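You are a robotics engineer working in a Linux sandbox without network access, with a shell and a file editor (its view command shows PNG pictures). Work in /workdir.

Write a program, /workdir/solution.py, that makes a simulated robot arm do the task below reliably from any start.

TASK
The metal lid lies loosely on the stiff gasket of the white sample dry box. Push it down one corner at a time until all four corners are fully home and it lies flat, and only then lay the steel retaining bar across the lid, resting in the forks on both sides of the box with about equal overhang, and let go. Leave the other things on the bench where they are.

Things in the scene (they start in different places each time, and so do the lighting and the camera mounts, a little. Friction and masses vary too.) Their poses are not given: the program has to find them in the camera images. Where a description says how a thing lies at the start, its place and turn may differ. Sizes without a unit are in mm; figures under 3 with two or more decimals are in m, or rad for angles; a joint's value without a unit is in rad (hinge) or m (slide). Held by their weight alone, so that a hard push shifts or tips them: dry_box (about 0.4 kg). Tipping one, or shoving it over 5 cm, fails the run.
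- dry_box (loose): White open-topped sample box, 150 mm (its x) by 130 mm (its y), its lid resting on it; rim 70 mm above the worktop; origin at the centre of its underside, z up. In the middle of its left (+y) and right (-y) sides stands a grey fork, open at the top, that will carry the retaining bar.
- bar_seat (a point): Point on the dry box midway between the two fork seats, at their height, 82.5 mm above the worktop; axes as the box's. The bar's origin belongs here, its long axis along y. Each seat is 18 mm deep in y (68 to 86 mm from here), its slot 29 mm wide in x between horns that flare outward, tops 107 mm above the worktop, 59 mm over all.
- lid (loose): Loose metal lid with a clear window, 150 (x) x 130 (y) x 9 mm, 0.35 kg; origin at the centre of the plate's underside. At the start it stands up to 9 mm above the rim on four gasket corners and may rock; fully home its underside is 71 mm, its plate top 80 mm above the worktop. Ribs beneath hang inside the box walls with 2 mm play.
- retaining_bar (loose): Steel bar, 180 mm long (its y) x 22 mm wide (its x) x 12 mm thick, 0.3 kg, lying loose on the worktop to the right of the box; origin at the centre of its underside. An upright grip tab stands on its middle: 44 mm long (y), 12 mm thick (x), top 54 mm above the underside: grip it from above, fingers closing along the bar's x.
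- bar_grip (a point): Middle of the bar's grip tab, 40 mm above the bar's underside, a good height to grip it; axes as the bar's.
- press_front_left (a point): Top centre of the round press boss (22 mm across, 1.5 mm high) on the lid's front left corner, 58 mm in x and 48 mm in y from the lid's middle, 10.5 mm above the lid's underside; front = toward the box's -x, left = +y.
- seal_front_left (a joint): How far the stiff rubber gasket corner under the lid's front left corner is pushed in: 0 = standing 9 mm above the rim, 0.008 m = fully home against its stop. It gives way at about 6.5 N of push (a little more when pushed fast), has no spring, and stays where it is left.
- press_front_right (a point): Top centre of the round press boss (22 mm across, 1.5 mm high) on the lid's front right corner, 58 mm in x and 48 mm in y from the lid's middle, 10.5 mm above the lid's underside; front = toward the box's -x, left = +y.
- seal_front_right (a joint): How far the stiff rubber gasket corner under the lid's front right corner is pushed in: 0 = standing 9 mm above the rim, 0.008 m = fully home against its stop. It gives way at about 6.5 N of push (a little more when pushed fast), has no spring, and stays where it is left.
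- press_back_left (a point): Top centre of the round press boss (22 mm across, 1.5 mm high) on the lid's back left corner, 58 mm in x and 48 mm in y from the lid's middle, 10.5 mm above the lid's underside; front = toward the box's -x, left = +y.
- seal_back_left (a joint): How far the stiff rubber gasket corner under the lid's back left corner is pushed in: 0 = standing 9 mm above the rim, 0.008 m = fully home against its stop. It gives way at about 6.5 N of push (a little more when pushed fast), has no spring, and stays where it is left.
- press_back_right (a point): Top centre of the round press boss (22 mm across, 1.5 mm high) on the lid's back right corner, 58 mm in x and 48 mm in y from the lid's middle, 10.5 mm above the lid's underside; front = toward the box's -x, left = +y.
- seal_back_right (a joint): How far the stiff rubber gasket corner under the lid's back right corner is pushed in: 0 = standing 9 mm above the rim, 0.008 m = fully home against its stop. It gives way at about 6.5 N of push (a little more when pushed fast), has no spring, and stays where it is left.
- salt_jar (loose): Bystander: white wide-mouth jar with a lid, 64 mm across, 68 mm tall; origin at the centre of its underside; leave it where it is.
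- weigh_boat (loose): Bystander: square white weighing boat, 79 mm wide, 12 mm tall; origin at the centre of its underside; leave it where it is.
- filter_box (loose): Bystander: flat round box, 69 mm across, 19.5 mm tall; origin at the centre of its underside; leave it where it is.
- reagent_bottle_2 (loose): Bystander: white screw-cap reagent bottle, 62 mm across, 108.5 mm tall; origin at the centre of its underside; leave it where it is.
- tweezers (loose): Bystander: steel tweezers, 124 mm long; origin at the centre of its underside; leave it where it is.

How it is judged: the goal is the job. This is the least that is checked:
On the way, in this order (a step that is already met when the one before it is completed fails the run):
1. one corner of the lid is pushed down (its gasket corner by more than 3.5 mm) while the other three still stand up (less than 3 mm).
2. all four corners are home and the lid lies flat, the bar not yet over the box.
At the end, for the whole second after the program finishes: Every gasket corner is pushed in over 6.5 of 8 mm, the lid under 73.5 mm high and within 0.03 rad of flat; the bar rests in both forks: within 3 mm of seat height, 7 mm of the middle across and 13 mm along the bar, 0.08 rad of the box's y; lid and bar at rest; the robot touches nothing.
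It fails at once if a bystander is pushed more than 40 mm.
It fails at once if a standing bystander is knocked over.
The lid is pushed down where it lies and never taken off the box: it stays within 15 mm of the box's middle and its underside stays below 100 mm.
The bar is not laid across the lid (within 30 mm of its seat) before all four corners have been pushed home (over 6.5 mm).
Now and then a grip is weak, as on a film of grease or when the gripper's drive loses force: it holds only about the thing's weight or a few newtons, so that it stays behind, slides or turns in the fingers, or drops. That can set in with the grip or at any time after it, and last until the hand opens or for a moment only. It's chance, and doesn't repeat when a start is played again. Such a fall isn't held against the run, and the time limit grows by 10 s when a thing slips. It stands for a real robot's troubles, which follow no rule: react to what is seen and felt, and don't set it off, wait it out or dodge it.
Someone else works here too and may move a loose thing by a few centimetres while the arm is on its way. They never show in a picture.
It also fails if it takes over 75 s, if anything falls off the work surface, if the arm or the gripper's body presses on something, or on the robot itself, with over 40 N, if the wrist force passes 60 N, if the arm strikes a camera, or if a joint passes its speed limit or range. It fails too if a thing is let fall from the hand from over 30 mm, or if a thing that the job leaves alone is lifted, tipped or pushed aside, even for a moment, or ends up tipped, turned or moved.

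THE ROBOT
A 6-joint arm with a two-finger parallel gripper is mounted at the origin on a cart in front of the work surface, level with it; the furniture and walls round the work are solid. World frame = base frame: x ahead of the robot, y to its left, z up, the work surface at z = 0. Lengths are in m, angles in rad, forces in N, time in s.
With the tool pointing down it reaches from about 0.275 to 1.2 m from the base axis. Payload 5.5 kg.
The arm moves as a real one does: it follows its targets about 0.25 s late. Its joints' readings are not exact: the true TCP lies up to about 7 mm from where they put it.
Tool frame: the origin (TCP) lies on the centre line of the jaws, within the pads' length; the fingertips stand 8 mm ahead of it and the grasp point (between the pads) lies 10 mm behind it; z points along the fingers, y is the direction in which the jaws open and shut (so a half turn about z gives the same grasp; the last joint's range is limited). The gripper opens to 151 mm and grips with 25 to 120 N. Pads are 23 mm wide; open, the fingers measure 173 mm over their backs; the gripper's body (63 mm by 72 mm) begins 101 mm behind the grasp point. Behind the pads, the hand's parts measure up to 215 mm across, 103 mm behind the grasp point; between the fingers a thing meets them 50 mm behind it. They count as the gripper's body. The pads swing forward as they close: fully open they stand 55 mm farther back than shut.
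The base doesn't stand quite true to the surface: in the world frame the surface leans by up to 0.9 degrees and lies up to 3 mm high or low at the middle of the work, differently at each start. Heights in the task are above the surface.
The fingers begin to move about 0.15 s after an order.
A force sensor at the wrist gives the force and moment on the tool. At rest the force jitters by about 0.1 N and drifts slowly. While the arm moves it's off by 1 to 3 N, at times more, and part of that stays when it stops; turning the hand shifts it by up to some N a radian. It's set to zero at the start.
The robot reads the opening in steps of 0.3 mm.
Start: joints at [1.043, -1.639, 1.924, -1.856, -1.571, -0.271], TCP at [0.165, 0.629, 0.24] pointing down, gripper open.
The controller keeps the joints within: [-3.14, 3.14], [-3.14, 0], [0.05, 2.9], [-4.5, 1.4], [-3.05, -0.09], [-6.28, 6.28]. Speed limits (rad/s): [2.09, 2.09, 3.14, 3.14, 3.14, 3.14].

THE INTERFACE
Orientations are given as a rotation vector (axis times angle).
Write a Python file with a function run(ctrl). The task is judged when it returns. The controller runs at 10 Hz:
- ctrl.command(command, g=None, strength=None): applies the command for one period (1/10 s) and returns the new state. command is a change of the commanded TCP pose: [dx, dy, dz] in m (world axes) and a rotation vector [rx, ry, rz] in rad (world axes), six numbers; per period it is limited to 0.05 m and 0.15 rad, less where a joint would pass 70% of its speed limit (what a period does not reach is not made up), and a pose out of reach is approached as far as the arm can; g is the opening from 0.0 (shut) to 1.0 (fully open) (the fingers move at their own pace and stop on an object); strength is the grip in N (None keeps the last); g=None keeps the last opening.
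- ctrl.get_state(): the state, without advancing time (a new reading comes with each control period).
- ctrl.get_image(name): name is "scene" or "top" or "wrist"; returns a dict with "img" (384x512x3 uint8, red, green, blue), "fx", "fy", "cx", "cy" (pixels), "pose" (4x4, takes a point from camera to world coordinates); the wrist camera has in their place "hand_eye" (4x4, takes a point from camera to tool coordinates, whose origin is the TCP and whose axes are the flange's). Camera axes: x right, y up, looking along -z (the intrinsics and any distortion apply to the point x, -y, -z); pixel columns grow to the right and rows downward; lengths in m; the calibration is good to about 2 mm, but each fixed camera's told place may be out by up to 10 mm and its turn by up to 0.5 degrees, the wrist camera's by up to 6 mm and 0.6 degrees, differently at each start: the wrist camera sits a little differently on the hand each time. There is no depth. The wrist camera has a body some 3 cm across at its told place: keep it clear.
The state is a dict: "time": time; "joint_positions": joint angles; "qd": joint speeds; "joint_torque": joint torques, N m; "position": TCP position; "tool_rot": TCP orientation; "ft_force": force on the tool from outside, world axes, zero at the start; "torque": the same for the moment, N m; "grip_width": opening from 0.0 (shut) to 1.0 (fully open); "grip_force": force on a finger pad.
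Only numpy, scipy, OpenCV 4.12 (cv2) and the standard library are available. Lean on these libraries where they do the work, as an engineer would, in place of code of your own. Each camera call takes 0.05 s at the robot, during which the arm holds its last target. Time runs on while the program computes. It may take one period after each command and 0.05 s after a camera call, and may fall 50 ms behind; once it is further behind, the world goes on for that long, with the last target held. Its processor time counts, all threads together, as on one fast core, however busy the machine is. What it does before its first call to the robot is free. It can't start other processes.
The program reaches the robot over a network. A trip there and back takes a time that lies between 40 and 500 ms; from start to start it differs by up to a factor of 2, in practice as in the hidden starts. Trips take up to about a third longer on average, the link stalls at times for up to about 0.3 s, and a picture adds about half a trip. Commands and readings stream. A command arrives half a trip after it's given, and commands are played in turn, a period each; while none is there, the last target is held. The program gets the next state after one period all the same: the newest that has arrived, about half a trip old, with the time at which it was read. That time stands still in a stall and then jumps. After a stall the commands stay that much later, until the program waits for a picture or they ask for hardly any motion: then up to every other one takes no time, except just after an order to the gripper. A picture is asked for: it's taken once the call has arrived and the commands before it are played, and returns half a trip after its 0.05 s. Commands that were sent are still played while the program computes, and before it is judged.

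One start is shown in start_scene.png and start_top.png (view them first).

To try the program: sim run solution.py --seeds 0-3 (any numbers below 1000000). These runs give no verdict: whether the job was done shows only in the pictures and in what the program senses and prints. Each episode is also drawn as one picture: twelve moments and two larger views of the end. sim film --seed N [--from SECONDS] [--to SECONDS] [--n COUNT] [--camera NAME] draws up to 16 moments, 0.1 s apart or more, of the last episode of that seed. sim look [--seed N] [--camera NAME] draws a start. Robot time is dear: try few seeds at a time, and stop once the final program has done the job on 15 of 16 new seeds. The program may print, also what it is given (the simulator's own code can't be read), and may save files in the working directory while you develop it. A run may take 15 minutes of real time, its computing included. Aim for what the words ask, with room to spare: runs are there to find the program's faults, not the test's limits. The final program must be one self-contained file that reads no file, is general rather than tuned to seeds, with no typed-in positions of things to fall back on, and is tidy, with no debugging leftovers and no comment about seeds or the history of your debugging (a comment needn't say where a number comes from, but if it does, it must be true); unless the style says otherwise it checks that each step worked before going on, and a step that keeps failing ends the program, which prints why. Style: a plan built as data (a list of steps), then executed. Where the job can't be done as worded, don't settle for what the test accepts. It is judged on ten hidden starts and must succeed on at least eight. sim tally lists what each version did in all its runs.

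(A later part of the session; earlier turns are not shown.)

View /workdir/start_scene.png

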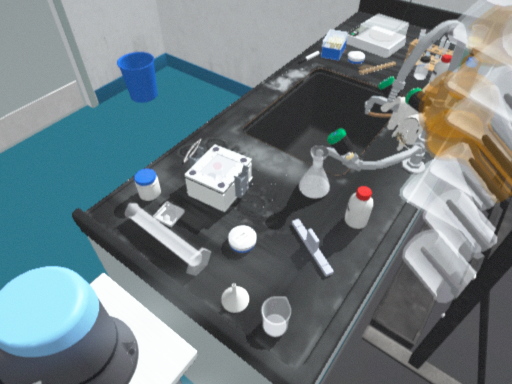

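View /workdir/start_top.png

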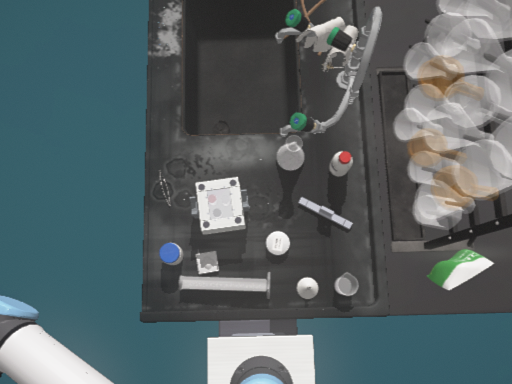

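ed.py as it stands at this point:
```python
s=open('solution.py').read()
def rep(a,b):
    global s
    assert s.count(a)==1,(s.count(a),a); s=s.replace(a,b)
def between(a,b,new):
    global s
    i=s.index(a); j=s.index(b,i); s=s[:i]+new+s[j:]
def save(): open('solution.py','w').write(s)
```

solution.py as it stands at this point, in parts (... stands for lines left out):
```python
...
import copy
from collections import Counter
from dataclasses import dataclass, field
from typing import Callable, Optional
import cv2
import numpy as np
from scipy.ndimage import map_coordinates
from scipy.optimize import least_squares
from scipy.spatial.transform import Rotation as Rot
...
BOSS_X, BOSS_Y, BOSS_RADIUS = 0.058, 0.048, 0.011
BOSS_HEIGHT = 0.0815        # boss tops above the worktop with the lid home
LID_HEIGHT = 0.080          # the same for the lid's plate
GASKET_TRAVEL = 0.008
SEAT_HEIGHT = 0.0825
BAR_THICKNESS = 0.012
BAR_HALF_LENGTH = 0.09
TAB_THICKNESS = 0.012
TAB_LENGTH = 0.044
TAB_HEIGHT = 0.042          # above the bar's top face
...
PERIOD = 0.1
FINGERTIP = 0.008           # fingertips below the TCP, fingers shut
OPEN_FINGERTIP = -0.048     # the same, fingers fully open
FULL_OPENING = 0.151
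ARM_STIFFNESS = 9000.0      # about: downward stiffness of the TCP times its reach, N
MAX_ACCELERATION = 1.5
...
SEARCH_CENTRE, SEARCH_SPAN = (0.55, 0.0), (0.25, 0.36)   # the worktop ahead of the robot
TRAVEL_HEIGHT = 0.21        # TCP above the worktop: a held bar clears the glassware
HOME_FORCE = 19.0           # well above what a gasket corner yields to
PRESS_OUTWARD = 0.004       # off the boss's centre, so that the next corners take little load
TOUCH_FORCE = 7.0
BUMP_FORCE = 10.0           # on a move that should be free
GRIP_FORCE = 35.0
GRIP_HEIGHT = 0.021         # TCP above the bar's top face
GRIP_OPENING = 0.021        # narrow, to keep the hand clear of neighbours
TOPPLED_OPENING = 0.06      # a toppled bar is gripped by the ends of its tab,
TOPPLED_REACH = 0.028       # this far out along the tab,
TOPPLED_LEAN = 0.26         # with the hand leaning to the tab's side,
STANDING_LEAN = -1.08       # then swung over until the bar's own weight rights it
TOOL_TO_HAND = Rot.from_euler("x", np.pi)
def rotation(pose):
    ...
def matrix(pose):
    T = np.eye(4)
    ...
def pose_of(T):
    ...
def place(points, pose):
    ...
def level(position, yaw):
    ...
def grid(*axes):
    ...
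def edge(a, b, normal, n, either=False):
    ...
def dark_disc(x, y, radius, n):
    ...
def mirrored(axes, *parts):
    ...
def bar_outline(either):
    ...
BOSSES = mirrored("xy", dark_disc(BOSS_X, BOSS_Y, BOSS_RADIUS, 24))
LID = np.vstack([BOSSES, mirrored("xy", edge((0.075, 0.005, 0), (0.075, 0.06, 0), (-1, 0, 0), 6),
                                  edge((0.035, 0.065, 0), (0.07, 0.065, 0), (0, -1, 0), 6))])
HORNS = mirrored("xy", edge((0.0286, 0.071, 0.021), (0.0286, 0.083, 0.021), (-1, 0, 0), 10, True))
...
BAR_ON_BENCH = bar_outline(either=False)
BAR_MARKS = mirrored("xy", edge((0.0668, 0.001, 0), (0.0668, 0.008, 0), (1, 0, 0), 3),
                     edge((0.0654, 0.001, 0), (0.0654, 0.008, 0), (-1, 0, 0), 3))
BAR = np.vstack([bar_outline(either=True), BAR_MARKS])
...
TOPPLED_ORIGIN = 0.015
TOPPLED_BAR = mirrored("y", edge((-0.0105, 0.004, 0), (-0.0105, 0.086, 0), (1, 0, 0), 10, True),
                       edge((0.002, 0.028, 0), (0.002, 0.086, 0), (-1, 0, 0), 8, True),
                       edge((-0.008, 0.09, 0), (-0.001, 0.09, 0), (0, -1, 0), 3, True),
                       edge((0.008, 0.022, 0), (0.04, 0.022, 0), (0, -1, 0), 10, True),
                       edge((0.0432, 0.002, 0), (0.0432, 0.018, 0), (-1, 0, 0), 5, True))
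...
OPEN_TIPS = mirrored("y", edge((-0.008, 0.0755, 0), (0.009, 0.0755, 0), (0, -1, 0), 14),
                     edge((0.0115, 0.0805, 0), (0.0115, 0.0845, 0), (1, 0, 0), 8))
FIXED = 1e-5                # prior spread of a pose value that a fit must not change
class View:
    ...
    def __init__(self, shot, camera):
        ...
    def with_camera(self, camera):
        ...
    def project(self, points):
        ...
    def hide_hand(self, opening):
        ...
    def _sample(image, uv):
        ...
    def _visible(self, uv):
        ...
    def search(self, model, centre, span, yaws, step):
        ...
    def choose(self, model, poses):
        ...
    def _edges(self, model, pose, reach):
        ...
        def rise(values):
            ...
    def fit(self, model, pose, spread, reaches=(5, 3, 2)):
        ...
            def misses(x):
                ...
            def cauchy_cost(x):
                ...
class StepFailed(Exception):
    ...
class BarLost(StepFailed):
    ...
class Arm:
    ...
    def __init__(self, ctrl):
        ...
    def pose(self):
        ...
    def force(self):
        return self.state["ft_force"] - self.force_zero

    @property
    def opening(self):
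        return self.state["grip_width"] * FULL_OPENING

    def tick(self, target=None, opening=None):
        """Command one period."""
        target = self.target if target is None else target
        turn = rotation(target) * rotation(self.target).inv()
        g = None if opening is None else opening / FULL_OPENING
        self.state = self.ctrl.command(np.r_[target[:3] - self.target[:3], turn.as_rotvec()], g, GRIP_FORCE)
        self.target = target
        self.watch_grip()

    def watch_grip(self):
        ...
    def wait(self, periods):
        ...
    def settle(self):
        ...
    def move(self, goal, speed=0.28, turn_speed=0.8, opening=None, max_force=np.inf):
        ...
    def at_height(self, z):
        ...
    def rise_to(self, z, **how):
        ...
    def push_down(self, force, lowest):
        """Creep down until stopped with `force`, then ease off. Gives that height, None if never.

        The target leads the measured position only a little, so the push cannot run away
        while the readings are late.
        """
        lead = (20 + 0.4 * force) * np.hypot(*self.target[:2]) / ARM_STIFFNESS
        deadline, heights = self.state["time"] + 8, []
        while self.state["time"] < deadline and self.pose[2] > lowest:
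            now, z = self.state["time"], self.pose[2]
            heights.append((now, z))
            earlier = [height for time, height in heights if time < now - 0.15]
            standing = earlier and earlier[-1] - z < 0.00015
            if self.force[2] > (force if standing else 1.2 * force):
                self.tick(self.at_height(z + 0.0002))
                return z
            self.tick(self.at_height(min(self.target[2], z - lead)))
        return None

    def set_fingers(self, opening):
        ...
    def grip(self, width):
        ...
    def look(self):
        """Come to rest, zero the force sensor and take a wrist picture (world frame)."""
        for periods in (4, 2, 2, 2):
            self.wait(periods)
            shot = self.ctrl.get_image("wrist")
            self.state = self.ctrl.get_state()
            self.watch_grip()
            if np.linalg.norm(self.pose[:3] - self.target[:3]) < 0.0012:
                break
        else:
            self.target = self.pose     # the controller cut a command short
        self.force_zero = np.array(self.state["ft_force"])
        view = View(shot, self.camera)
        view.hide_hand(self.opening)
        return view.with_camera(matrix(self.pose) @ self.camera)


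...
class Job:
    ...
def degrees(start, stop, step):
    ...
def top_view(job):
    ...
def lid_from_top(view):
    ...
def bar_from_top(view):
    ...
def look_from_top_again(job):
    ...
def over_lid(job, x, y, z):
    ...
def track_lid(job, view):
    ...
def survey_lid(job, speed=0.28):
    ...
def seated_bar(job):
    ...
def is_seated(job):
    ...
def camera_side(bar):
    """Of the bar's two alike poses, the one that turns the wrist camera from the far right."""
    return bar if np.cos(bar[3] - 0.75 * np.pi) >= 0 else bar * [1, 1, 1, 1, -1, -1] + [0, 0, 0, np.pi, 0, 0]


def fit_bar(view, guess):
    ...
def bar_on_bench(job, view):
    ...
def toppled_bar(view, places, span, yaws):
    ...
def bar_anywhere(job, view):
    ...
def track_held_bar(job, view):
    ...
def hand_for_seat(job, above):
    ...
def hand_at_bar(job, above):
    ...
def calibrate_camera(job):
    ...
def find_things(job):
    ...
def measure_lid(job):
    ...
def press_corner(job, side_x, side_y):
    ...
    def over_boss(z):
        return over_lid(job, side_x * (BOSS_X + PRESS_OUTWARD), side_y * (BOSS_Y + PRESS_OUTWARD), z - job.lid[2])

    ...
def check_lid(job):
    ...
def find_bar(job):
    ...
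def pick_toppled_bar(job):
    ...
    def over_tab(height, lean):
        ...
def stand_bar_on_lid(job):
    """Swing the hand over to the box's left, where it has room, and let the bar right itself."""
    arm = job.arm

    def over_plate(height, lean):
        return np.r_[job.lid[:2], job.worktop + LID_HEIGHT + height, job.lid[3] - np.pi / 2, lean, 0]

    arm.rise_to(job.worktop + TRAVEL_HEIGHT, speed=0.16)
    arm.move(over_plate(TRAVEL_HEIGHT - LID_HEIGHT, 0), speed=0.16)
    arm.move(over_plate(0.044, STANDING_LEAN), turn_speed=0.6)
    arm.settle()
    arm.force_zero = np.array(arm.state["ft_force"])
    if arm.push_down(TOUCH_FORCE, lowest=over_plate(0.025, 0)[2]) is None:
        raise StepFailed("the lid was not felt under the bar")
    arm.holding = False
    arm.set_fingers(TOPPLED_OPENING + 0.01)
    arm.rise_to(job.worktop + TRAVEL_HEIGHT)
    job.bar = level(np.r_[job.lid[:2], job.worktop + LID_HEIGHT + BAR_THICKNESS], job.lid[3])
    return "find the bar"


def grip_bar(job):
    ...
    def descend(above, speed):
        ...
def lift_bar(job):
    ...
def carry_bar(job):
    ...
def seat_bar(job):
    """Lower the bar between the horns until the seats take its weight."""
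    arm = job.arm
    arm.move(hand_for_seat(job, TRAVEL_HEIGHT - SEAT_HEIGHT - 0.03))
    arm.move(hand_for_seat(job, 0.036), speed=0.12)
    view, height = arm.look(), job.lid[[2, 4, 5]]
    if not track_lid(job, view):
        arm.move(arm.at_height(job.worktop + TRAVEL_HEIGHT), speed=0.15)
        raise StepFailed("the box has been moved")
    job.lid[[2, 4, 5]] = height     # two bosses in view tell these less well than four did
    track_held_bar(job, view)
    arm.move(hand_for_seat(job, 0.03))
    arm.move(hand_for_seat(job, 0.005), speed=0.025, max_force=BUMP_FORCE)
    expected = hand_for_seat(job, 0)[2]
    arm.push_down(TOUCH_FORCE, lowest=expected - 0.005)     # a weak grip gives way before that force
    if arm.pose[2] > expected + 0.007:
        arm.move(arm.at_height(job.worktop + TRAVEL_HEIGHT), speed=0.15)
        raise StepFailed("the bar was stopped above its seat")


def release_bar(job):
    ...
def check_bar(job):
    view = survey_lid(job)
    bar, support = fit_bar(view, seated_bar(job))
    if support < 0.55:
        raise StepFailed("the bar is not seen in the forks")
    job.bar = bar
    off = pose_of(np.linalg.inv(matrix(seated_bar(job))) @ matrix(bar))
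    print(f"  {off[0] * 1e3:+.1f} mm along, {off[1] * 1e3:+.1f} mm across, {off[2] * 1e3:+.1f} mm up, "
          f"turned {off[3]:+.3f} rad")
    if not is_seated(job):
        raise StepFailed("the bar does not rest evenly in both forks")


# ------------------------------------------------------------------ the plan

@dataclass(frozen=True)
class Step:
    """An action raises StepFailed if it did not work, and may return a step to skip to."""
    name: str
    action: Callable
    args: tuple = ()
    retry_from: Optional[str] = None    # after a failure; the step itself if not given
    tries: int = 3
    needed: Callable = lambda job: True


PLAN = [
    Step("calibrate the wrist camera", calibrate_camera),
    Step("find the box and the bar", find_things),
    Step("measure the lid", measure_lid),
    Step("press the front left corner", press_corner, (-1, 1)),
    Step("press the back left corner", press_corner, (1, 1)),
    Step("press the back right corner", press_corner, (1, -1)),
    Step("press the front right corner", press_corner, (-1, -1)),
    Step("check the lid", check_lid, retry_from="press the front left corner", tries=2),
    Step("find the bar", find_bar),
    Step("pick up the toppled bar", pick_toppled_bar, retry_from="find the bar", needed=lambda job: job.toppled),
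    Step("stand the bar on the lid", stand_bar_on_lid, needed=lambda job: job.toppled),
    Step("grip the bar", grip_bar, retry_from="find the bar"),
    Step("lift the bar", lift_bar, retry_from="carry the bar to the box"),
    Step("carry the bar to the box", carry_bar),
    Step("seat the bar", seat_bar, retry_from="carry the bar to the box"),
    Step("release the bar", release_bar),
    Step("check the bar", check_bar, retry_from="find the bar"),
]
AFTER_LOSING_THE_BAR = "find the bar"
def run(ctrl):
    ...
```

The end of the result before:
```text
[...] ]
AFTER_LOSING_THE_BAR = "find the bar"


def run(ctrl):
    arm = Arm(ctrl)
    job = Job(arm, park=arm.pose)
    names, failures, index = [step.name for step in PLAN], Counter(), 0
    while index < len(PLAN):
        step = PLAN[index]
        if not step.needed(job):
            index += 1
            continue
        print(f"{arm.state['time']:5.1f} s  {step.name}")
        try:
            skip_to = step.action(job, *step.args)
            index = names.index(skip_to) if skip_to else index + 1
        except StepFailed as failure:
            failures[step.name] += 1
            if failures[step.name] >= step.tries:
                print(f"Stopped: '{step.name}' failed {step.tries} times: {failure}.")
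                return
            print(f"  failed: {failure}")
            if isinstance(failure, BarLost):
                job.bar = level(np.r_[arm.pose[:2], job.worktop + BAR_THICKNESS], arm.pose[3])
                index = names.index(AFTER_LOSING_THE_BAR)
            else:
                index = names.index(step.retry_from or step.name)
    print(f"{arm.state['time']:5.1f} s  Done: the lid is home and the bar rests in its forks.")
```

```bash
cd /workdir; cat > e8.py <<'E'
from ed import *
rep('''    Step("lift the bar", lift_bar, retry_from="carry the bar to the box"),''','''    Step("lift the bar", lift_bar, retry_from="carry the bar to the box"),    # which looks at the grip again''')
rep('''    """Of the bar's two alike poses, the one that turns the wrist camera from the far right."""''','''    """Of the bar's two alike poses, the one that keeps the wrist camera away from the tap (ahead, right)."""''')
rep('''        return over_lid(job, side_x * (BOSS_X + PRESS_OUTWARD), side_y * (BOSS_Y + PRESS_OUTWARD), z - job.lid[2])''','''        x, y = side_x * (BOSS_X + PRESS_OUTWARD), side_y * (BOSS_Y + PRESS_OUTWARD)
        return over_lid(job, x, y, z - job.lid[2])''')
rep('''    def tick(self, target''','''    def zero_force(self):
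        self.force_zero = np.array(self.state["ft_force"])

    def tick(self, target''')
rep('''        self.force_zero = np.array(self.state["ft_force"])
        view =''','''        self.zero_force()
        view =''')
rep('''    arm.force_zero = np.array(arm.state["ft_force"])''','''    arm.zero_force()''')
rep('''    arm.move(hand_for_seat(job, TRAVEL_HEIGHT - SEAT_HEIGHT - 0.03))
    arm.move(hand_for_seat(job, 0.036), speed=0.12)
    view, height = arm.look(), job.lid[[2, 4, 5]]
    if not track_lid(job, view):
        arm.move(arm.at_height(job.worktop + TRAVEL_HEIGHT), speed=0.15)
''','''    arm.move(hand_for_seat(job, 0.095))
    arm.move(hand_for_seat(job, 0.036), speed=0.12)     # just above the horns
    view, height_and_tilt = arm.look(), job.lid[[2, 4, 5]]
    if not track_lid(job, view):
        arm.rise_to(job.worktop + TRAVEL_HEIGHT, speed=0.15)
''')
rep("    job.lid[[2, 4, 5]] = height     #","    job.lid[[2, 4, 5]] = height_and_tilt    #")
rep('''        arm.move(arm.at_height(job.worktop + TRAVEL_HEIGHT), speed=0.15)
        raise StepFailed("the bar was stopped''','''        arm.rise_to(job.worktop + TRAVEL_HEIGHT, speed=0.15)
        raise StepFailed("the bar was stopped''')
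rep('''        lead = (20 + 0.4 * force) * np.hypot(*self.target[:2]) / ARM_STIFFNESS
''','''        push_at_rest = 20 + 0.4 * force
        lead = push_at_rest * np.hypot(*self.target[:2]) / ARM_STIFFNESS
''')
save()
E
python3 e8.py; python3 -m pyflakes solution.py 2>&1 | head; sed -n 1,62p solution.py; sim run solution.py --seeds 192,151,165,135 2>&1 | grep -v "press the\|calibrate\|find the box\|measure the"
```

```text
"""Press the dry box's lid home corner by corner, then lay the retaining bar in its forks.

Things are found by matching edge models: roughly in the top camera, then precisely in the
wrist camera, which is first calibrated on the fingertips. Contacts are made by force.
The job itself is the list PLAN at the end of the file. Units: m, rad, N, s.
"""
import copy
from collections import Counter
from dataclasses import dataclass, field
from typing import Callable, Optional

import cv2
import numpy as np
from scipy.ndimage import map_coordinates
from scipy.optimize import least_squares
from scipy.spatial.transform import Rotation as Rot

cv2.setNumThreads(1)

# Things.
BOSS_X, BOSS_Y, BOSS_RADIUS = 0.058, 0.048, 0.011
BOSS_HEIGHT = 0.0815        # boss tops above the worktop with the lid home
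LID_HEIGHT = 0.080          # the same for the lid's plate
GASKET_TRAVEL = 0.008
SEAT_HEIGHT = 0.0825
BAR_THICKNESS = 0.012
BAR_HALF_LENGTH = 0.09
TAB_THICKNESS = 0.012
TAB_LENGTH = 0.044
TAB_HEIGHT = 0.042          # above the bar's top face

# Robot.
PERIOD = 0.1
FINGERTIP = 0.008           # fingertips below the TCP, fingers shut
OPEN_FINGERTIP = -0.048     # the same, fingers fully open
FULL_OPENING = 0.151
ARM_STIFFNESS = 9000.0      # about: downward stiffness of the TCP times its reach, N
MAX_ACCELERATION = 1.5

# How the job is done.
SEARCH_CENTRE, SEARCH_SPAN = (0.55, 0.0), (0.25, 0.36)   # the worktop ahead of the robot
TRAVEL_HEIGHT = 0.21        # TCP above the worktop: a held bar clears the glassware
HOME_FORCE = 19.0           # well above what a gasket corner yields to
PRESS_OUTWARD = 0.004       # off the boss's centre, so that the next corners take little load
TOUCH_FORCE = 7.0
BUMP_FORCE = 10.0           # on a move that should be free
GRIP_FORCE = 35.0
GRIP_HEIGHT = 0.021         # TCP above the bar's top face
GRIP_OPENING = 0.021        # narrow, to keep the hand clear of neighbours
TOPPLED_OPENING = 0.06      # a toppled bar is gripped by the ends of its tab,
TOPPLED_REACH = 0.028       # this far out along the tab,
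TOPPLED_LEAN = 0.26         # with the hand leaning to the tab's side,
STANDING_LEAN = -1.08       # then swung over until the bar's own weight rights it


# ------------------------------------------------------------------ geometry
# A pose is (x, y, z, yaw, pitch, roll). The hand frame is the tool frame turned half about
# its x, so that its z points up; the wrist camera sits on its +x side.

TOOL_TO_HAND = Rot.from_euler("x", np.pi)


seed 192: ran (54.92 s, 0.27 s of it while the program computed)
  peaks (forces smoothed over 0.04 s; joint_speed as a share of its limit): {'wrist_N': 25.71, 'joint_speed': 0.4}
  printed:
     25.8 s  check the lid
      sunk 6.4 mm, tilt 0.014 rad, twist of the stops -0.7 mm
     27.1 s  find the bar
     29.1 s  grip the bar
     33.9 s  lift the bar
      failed: the bar slipped out of the fingers
     34.8 s  find the bar
     36.7 s  grip the bar
     41.4 s  lift the bar
     43.7 s  carry the bar to the box
     46.5 s  seat the bar
     51.4 s  release the bar
     52.5 s  check the bar
      +0.3 mm along, -0.3 mm across, -0.2 mm up, turned +0.004 rad
     53.6 s  Done: the lid is home and the bar rests in its forks.
seed 151: ran (46.78 s, 0.34 s of it while the program computed)
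  peaks (forces smoothed over 0.04 s; joint_speed as a share of its limit): {'wrist_N': 27.07, 'joint_speed': 0.44}
  printed:
     25.1 s  check the lid
      sunk 6.1 mm, tilt 0.017 rad, twist of the stops -1.0 mm
     26.5 s  find the bar
     29.2 s  grip the bar
     33.8 s  lift the bar
     36.0 s  carry the bar to the box
     38.7 s  seat the bar
     43.1 s  release the bar
     44.3 s  check the bar
      +0.2 mm along, +0.5 mm across, +0.6 mm up, turned +0.003 rad
     45.4 s  Done: the lid is home and the bar rests in its forks.
seed 165: ran (46.31 s, 0.2 s of it while the program computed)
  peaks (forces smoothed over 0.04 s; joint_speed as a share of its limit): {'wrist_N': 25.3, 'joint_speed': 0.45}
  printed:
     24.0 s  check the lid
      sunk 6.6 mm, tilt 0.014 rad, twist of the stops -1.1 mm
     25.3 s  find the bar
     28.7 s  grip the bar
     33.1 s  lift the bar
     35.3 s  carry the bar to the box
     38.4 s  seat the bar
     42.7 s  release the bar
     43.8 s  check the bar
      -0.2 mm along, -1.3 mm across, +0.8 mm up, turned +0.001 rad
     45.0 s  Done: the lid is home and the bar rests in its forks.
seed 135: ran (45.58 s, 0.17 s of it while the program computed)
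  peaks (forces smoothed over 0.04 s; joint_speed as a share of its limit): {'wrist_N': 28.99, 'joint_speed': 0.47}
  printed:
     24.7 s  check the lid
      sunk 7.0 mm, tilt 0.019 rad, twist of the stops -0.9 mm
     26.0 s  find the bar
     28.0 s  grip the bar
     32.8 s  lift the bar
     34.9 s  carry the bar to the box
     37.8 s  seat the bar
     42.0 s  release the bar
     43.1 s  check the bar
      -0.1 mm along, -0.3 mm across, +0.6 mm up, turned -0.005 rad
     44.2 s  Done: the lid is home and the bar rests in its forks.
seed 135 drawn, picture: /workdir/pics/film_24_135.png
seed 151 drawn, picture: /workdir/pics/film_24_151.png
seed 165 drawn, picture: /workdir/pics/film_24_165.png
seed 192 drawn, picture: /workdir/pics/film_24_192.png
4 run
```

```bash
cd /workdir; sim run solution.py --seeds 5000-5005 > f1.log 2>&1; grep -v "press the\|calibrate\|find the box\|measure the\|drawn\|printed\|check the" f1.log
```

```text
seed 5000: ran (46.59 s, 0.33 s of it while the program computed)
  peaks (forces smoothed over 0.04 s; joint_speed as a share of its limit): {'wrist_N': 28.05, 'joint_speed': 0.52}; upsets: ['retaining_bar was moved 32 mm at 27.1 s']
      sunk 6.1 mm, tilt 0.014 rad, twist of the stops -0.9 mm
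     25.4 s  find the bar
     28.4 s  grip the bar
     32.6 s  lift the bar
     35.3 s  carry the bar to the box
     38.6 s  seat the bar
     43.1 s  release the bar
      +0.5 mm along, -0.1 mm across, -0.7 mm up, turned -0.003 rad
     45.2 s  Done: the lid is home and the bar rests in its forks.
seed 5001: ran (46.39 s, 0.2 s of it while the program computed)
  peaks (forces smoothed over 0.04 s; joint_speed as a share of its limit): {'wrist_N': 25.9, 'joint_speed': 0.44}
      sunk 6.8 mm, tilt 0.018 rad, twist of the stops -1.0 mm
     26.2 s  find the bar
     28.5 s  grip the bar
     33.2 s  lift the bar
     35.4 s  carry the bar to the box
     37.6 s  seat the bar
     42.4 s  release the bar
      -0.1 mm along, +0.2 mm across, +0.0 mm up, turned +0.001 rad
     45.0 s  Done: the lid is home and the bar rests in its forks.
seed 5002: ran (48.98 s, 0.26 s of it while the program computed)
  peaks (forces smoothed over 0.04 s; joint_speed as a share of its limit): {'wrist_N': 26.72, 'joint_speed': 0.46}; upsets: ['retaining_bar was moved 31 mm at 28.7 s']
      sunk 6.3 mm, tilt 0.014 rad, twist of the stops -1.2 mm
     26.9 s  find the bar
     30.4 s  grip the bar
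     35.1 s  lift the bar
     37.3 s  carry the bar to the box
     40.6 s  seat the bar
     45.4 s  release the bar
      +0.3 mm along, -0.9 mm across, -1.6 mm up, turned +0.009 rad
     47.6 s  Done: the lid is home and the bar rests in its forks.
seed 5003: ran (42.72 s, 0.27 s of it while the program computed)
  peaks (forces smoothed over 0.04 s; joint_speed as a share of its limit): {'wrist_N': 27.17, 'joint_speed': 0.42}; upsets: ['retaining_bar was moved 25 mm at 5.8 s']
      sunk 6.3 mm, tilt 0.007 rad, twist of the stops -0.8 mm
     24.9 s  find the bar
     26.4 s  grip the bar
     31.0 s  lift the bar
     33.1 s  carry the bar to the box
     35.0 s  seat the bar
     39.2 s  release the bar
      +0.2 mm along, -0.7 mm across, +0.7 mm up, turned -0.006 rad
     41.4 s  Done: the lid is home and the bar rests in its forks.
seed 5004: ran (47.54 s, 0.45 s of it while the program computed)
  peaks (forces smoothed over 0.04 s; joint_speed as a share of its limit): {'wrist_N': 28.32, 'joint_speed': 0.4}
      sunk 6.3 mm, tilt 0.011 rad, twist of the stops -1.1 mm
     26.6 s  find the bar
     28.9 s  grip the bar
     33.7 s  lift the bar
     36.0 s  carry the bar to the box
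     39.0 s  seat the bar
     43.9 s  release the bar
      +0.1 mm along, +0.5 mm across, +0.7 mm up, turned -0.002 rad
     46.1 s  Done: the lid is home and the bar rests in its forks.
seed 5005: ran (46.99 s, 0.22 s of it while the program computed)
  peaks (forces smoothed over 0.04 s; joint_speed as a share of its limit): {'wrist_N': 25.82, 'joint_speed': 0.44}
      sunk 6.3 mm, tilt 0.003 rad, twist of the stops -1.1 mm
     27.4 s  find the bar
     29.4 s  grip the bar
     34.3 s  lift the bar
     36.4 s  carry the bar to the box
     38.5 s  seat the bar
     43.3 s  release the bar
      -0.0 mm along, -0.3 mm across, +0.2 mm up, turned +0.004 rad
     45.6 s  Done: the lid is home and the bar rests in its forks.
6 run
```

```bash
cd /workdir; sim run solution.py --seeds 5006-5011 > f2.log 2>&1; grep -v "press the\|calibrate\|find the box\|measure the\|drawn\|printed\|check the" f2.log; sim tally solution.py; python3 -c "
import cv2,glob,numpy as np,re
F=sorted(glob.glob('pics/film_2[4-9]_*.png')); print(len(F)); O=[]
for f in F:
    im=cv2.imread(f)[675:,:600]; im=cv2.resize(im[:330,80:520],None,fx=1,fy=1); cv2.putText(im,f.split('_')[-1][:-4],(5,320),0,.8,(0,255,255),2); O.append(im)
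cv2.imwrite('m.png',np.vstack([np.hstack(O[i:i+4]) for i in range(0,16,4)]))"
```

View /workdir/m.png

```text
seed 5006: ran (45.14 s, 0.42 s of it while the program computed)
  peaks (forces smoothed over 0.04 s; joint_speed as a share of its limit): {'wrist_N': 26.48, 'joint_speed': 0.4}
      sunk 6.3 mm, tilt 0.029 rad, twist of the stops -1.0 mm
     26.6 s  find the bar
     28.4 s  grip the bar
     33.1 s  lift the bar
     35.3 s  carry the bar to the box
     37.0 s  seat the bar
     41.5 s  release the bar
      +0.1 mm along, -0.8 mm across, -0.2 mm up, turned -0.009 rad
     43.8 s  Done: the lid is home and the bar rests in its forks.
seed 5007: ran (53.1 s, 0.32 s of it while the program computed)
  peaks (forces smoothed over 0.04 s; joint_speed as a share of its limit): {'wrist_N': 28.91, 'joint_speed': 0.51}
      sunk 6.3 mm, tilt 0.010 rad, twist of the stops -1.0 mm
     26.1 s  find the bar
     28.2 s  grip the bar
     32.8 s  lift the bar
      failed: the bar slipped out of the fingers
     33.7 s  find the bar
     35.6 s  grip the bar
     40.2 s  lift the bar
     42.3 s  carry the bar to the box
     45.0 s  seat the bar
     49.6 s  release the bar
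      +0.1 mm along, -0.5 mm across, +0.4 mm up, turned -0.004 rad
     51.7 s  Done: the lid is home and the bar rests in its forks.
seed 5008: ran (45.42 s, 0.23 s of it while the program computed)
  peaks (forces smoothed over 0.04 s; joint_speed as a share of its limit): {'wrist_N': 29.45, 'joint_speed': 0.42}
      sunk 6.4 mm, tilt 0.025 rad, twist of the stops -1.0 mm
     26.4 s  find the bar
     28.5 s  grip the bar
     33.1 s  lift the bar
     35.3 s  carry the bar to the box
     37.3 s  seat the bar
     41.7 s  release the bar
      +0.8 mm along, -1.5 mm across, +0.2 mm up, turned -0.000 rad
     44.1 s  Done: the lid is home and the bar rests in its forks.
seed 5009: ran (45.86 s, 0.28 s of it while the program computed)
  peaks (forces smoothed over 0.04 s; joint_speed as a share of its limit): {'wrist_N': 28.5, 'joint_speed': 0.42}; upsets: ['retaining_bar was moved 29 mm at 26.7 s']
      sunk 6.5 mm, tilt 0.016 rad, twist of the stops -0.9 mm
     25.6 s  find the bar
     28.0 s  grip the bar
     32.9 s  lift the bar
     35.1 s  carry the bar to the box
     37.4 s  seat the bar
     42.0 s  release the bar
      +0.6 mm along, -0.7 mm across, +0.5 mm up, turned +0.007 rad
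     44.5 s  Done: the lid is home and the bar rests in its forks.
seed 5010: ran (48.11 s, 0.25 s of it while the program computed)
  peaks (forces smoothed over 0.04 s; joint_speed as a share of its limit): {'wrist_N': 25.5, 'joint_speed': 0.42}; upsets: ['retaining_bar was moved 34 mm at 14.9 s']
      sunk 6.1 mm, tilt 0.014 rad, twist of the stops -0.8 mm
     26.5 s  find the bar
     29.3 s  grip the bar
     34.7 s  lift the bar
     36.8 s  carry the bar to the box
     39.6 s  seat the bar
     44.4 s  release the bar
      -0.1 mm along, +0.2 mm across, -0.0 mm up, turned +0.011 rad
     46.7 s  Done: the lid is home and the bar rests in its forks.
seed 5011: ran (44.97 s, 0.27 s of it while the program computed)
  peaks (forces smoothed over 0.04 s; joint_speed as a share of its limit): {'wrist_N': 27.54, 'joint_speed': 0.52}
      sunk 6.3 mm, tilt 0.013 rad, twist of the stops -0.8 mm
     25.2 s  find the bar
     27.4 s  grip the bar
     32.3 s  lift the bar
     34.5 s  carry the bar to the box
     37.0 s  seat the bar
     41.4 s  release the bar
      +0.5 mm along, -1.0 mm across, +0.0 mm up, turned +0.004 rad
     43.6 s  Done: the lid is home and the bar rests in its forks.
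6 run
versions 1-4: 6 runs
version 5, dev.py: 4 runs, on seeds 10-13; peak wrist force 30 N, highest fall 0 mm, largest shift of a thing to be left alone 0 mm
version 6, fa.py: 1 runs, on seeds 14; peak wrist force 27 N, highest fall 0 mm, largest shift of a thing to be left alone 0 mm
version 7, fd.py: 1 runs, on seeds 17; peak wrist force 26 N, highest fall 79 mm, largest shift of a thing to be left alone 0 mm
version 8, fb.py: 1 runs, on seeds 15; peak wrist force 31 N, highest fall 109 mm, largest shift of a thing to be left alone 0 mm
version 9, fc.py: 1 runs, on seeds 16; peak wrist force 29 N, highest fall 55 mm, largest shift of a thing to be left alone 0 mm
version 10, kb.py: 1 runs, on seeds 18; peak wrist force 41 N, highest fall 0 mm, largest shift of a thing to be left alone 0 mm
version 11, ka.py: 1 runs, on seeds 15; peak wrist force 60 N, highest fall 0 mm, largest shift of a thing to be left alone 0 mm
version 12, kb.py: 1 runs, on seeds 18; peak wrist force 40 N, highest fall 0 mm, largest shift of a thing to be left alone 0 mm
version 13, ka.py: 1 runs, on seeds 15; peak wrist force 28 N, highest fall 0 mm, largest shift of a thing to be left alone 0 mm
version 14, kb.py: 1 runs, on seeds 18; peak wrist force 41 N, highest fall 0 mm, largest shift of a thing to be left alone 0 mm
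version 15, dev.py: 1 runs, on seeds 194; peak wrist force 26 N, highest fall 0 mm, largest shift of a thing to be left alone 0 mm
version 16, solution.py as it stands: 16 runs, on seeds 135,151,165,192,5000-5011; peak wrist force 29 N, highest fall 0 mm, largest shift of a thing to be left alone 0 mm
4
Traceback (most recent call last):
  File "<string>", line 6, in <module>
    cv2.imwrite('m.png',np.vstack([np.hstack(O[i:i+4]) for i in range(0,16,4)]))
                                   ~~~~~~~~~^^^^^^^^^^
ValueError: need at least one array to concatenate
```

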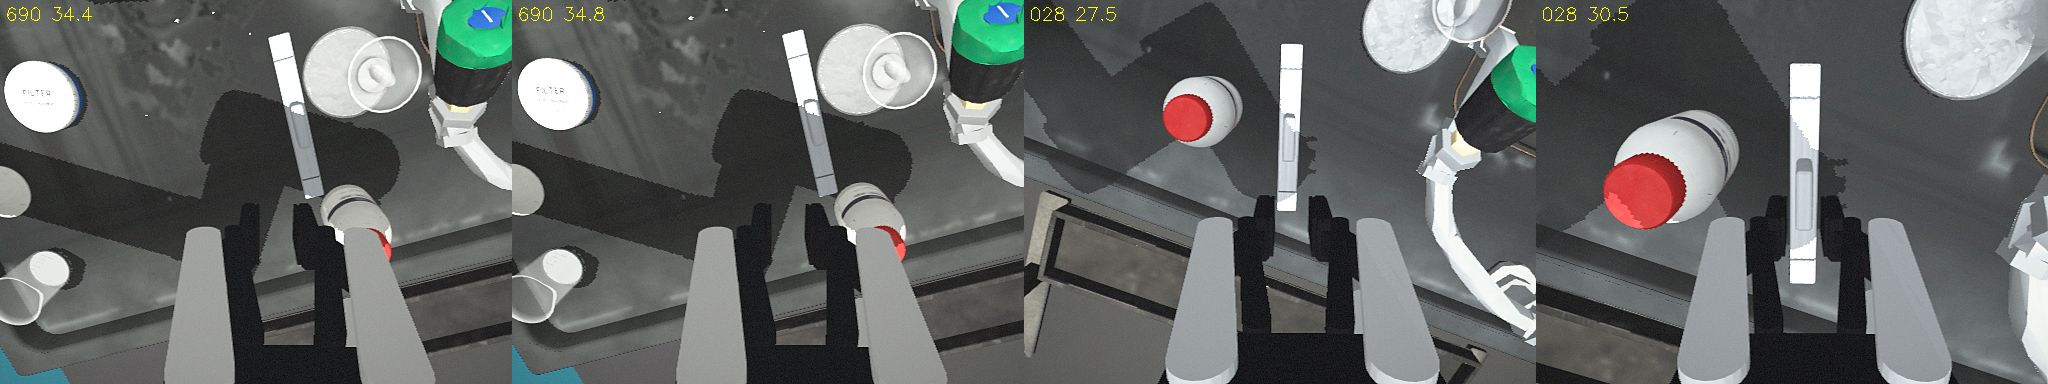

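```bash
cd /workdir; python3 -c "
import cv2,glob,numpy as np
O=[]
for s in [135,151,165,192]+list(range(5000,5012)):
    f=glob.glob(f'pics/film_*_{s}.png')[0]; im=cv2.imread(f)[675:1005,80:520].copy(); cv2.putText(im,str(s),(5,320),0,.8,(0,255,255),2); O.append(im)
cv2.imwrite('m.png',np.vstack([np.hstack(O[i:i+4]) for i in range(0,16,4)]))"; grep -n "seed\|pickle\|open(" solution.py; wc -l solution.py
```

View /workdir/m.png

```text
849 solution.py
```

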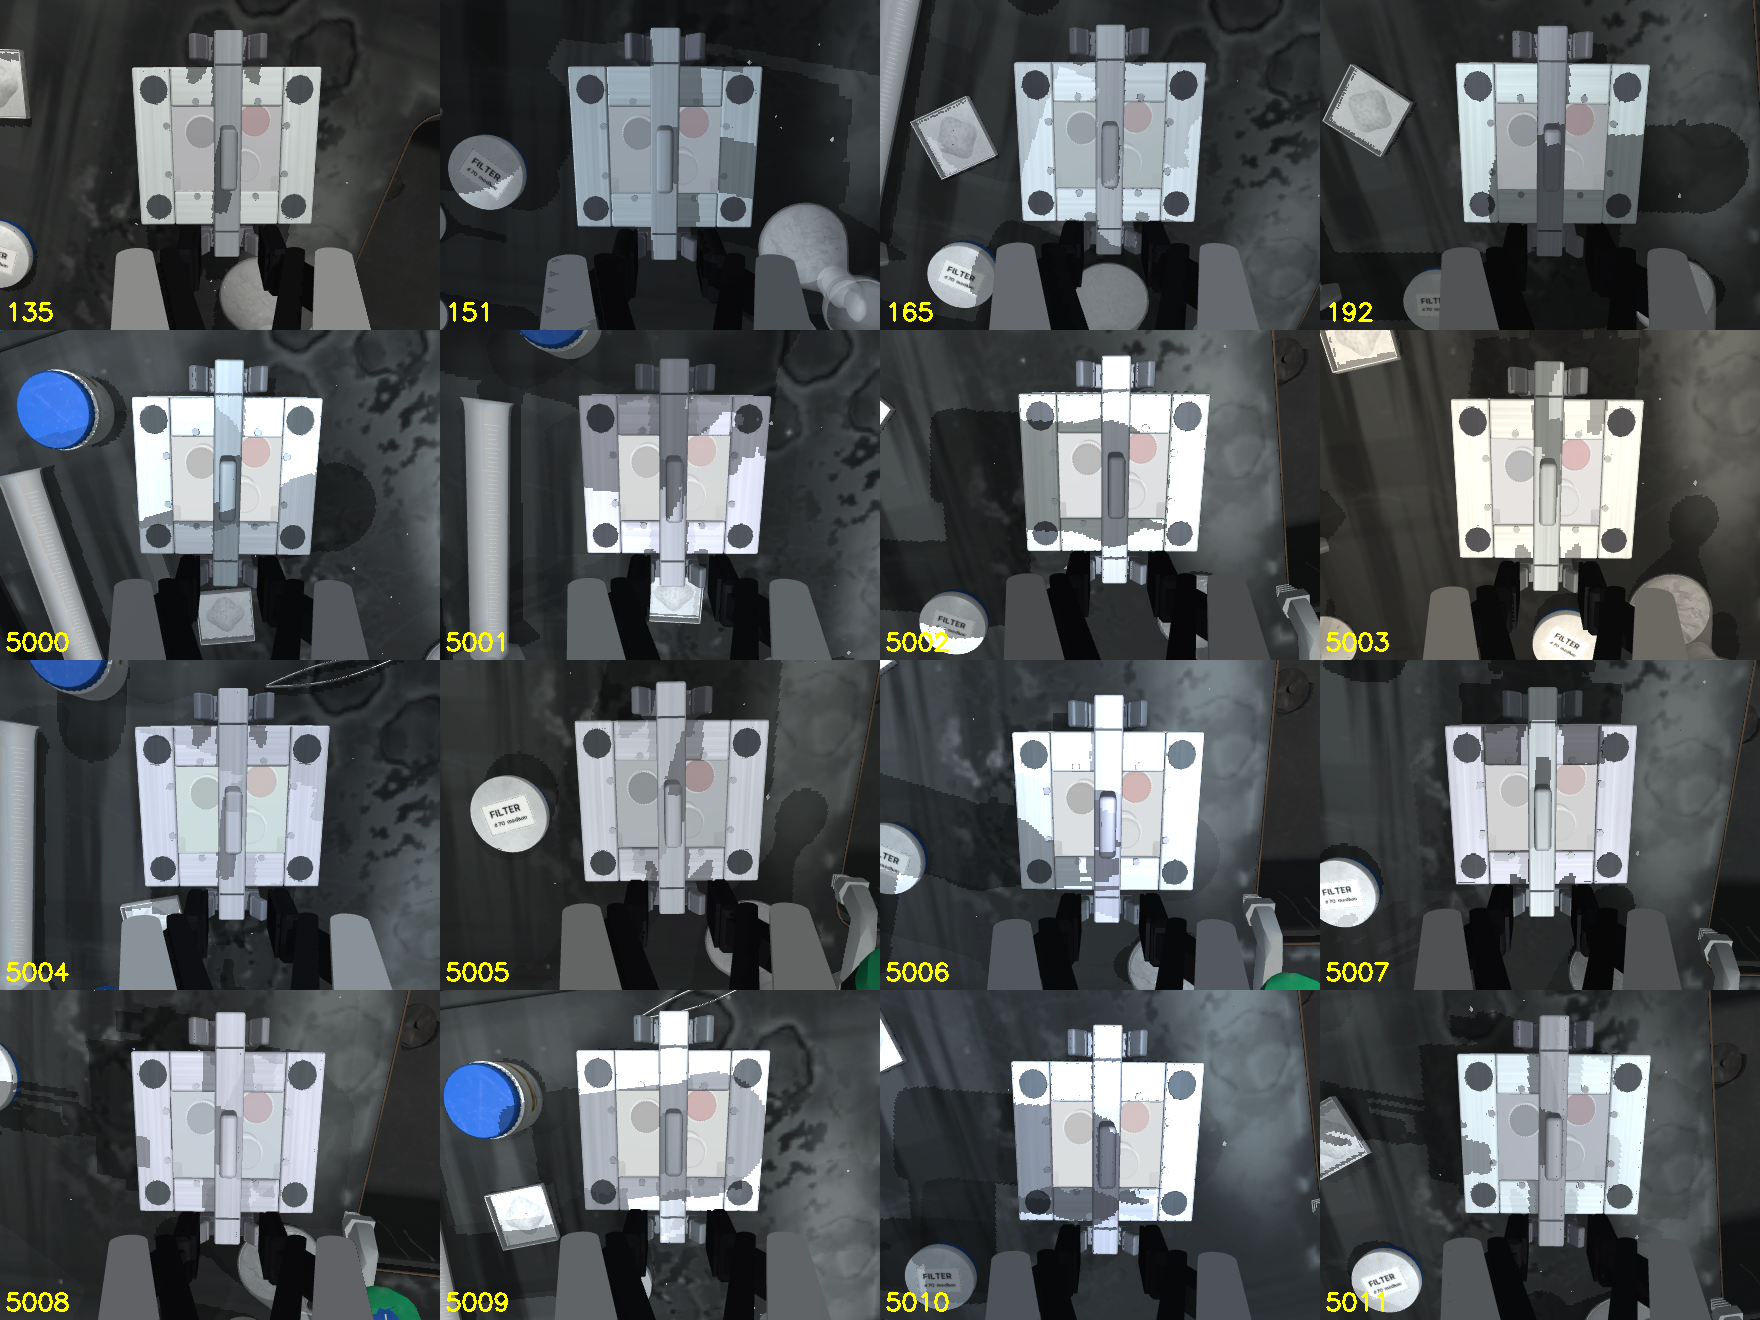

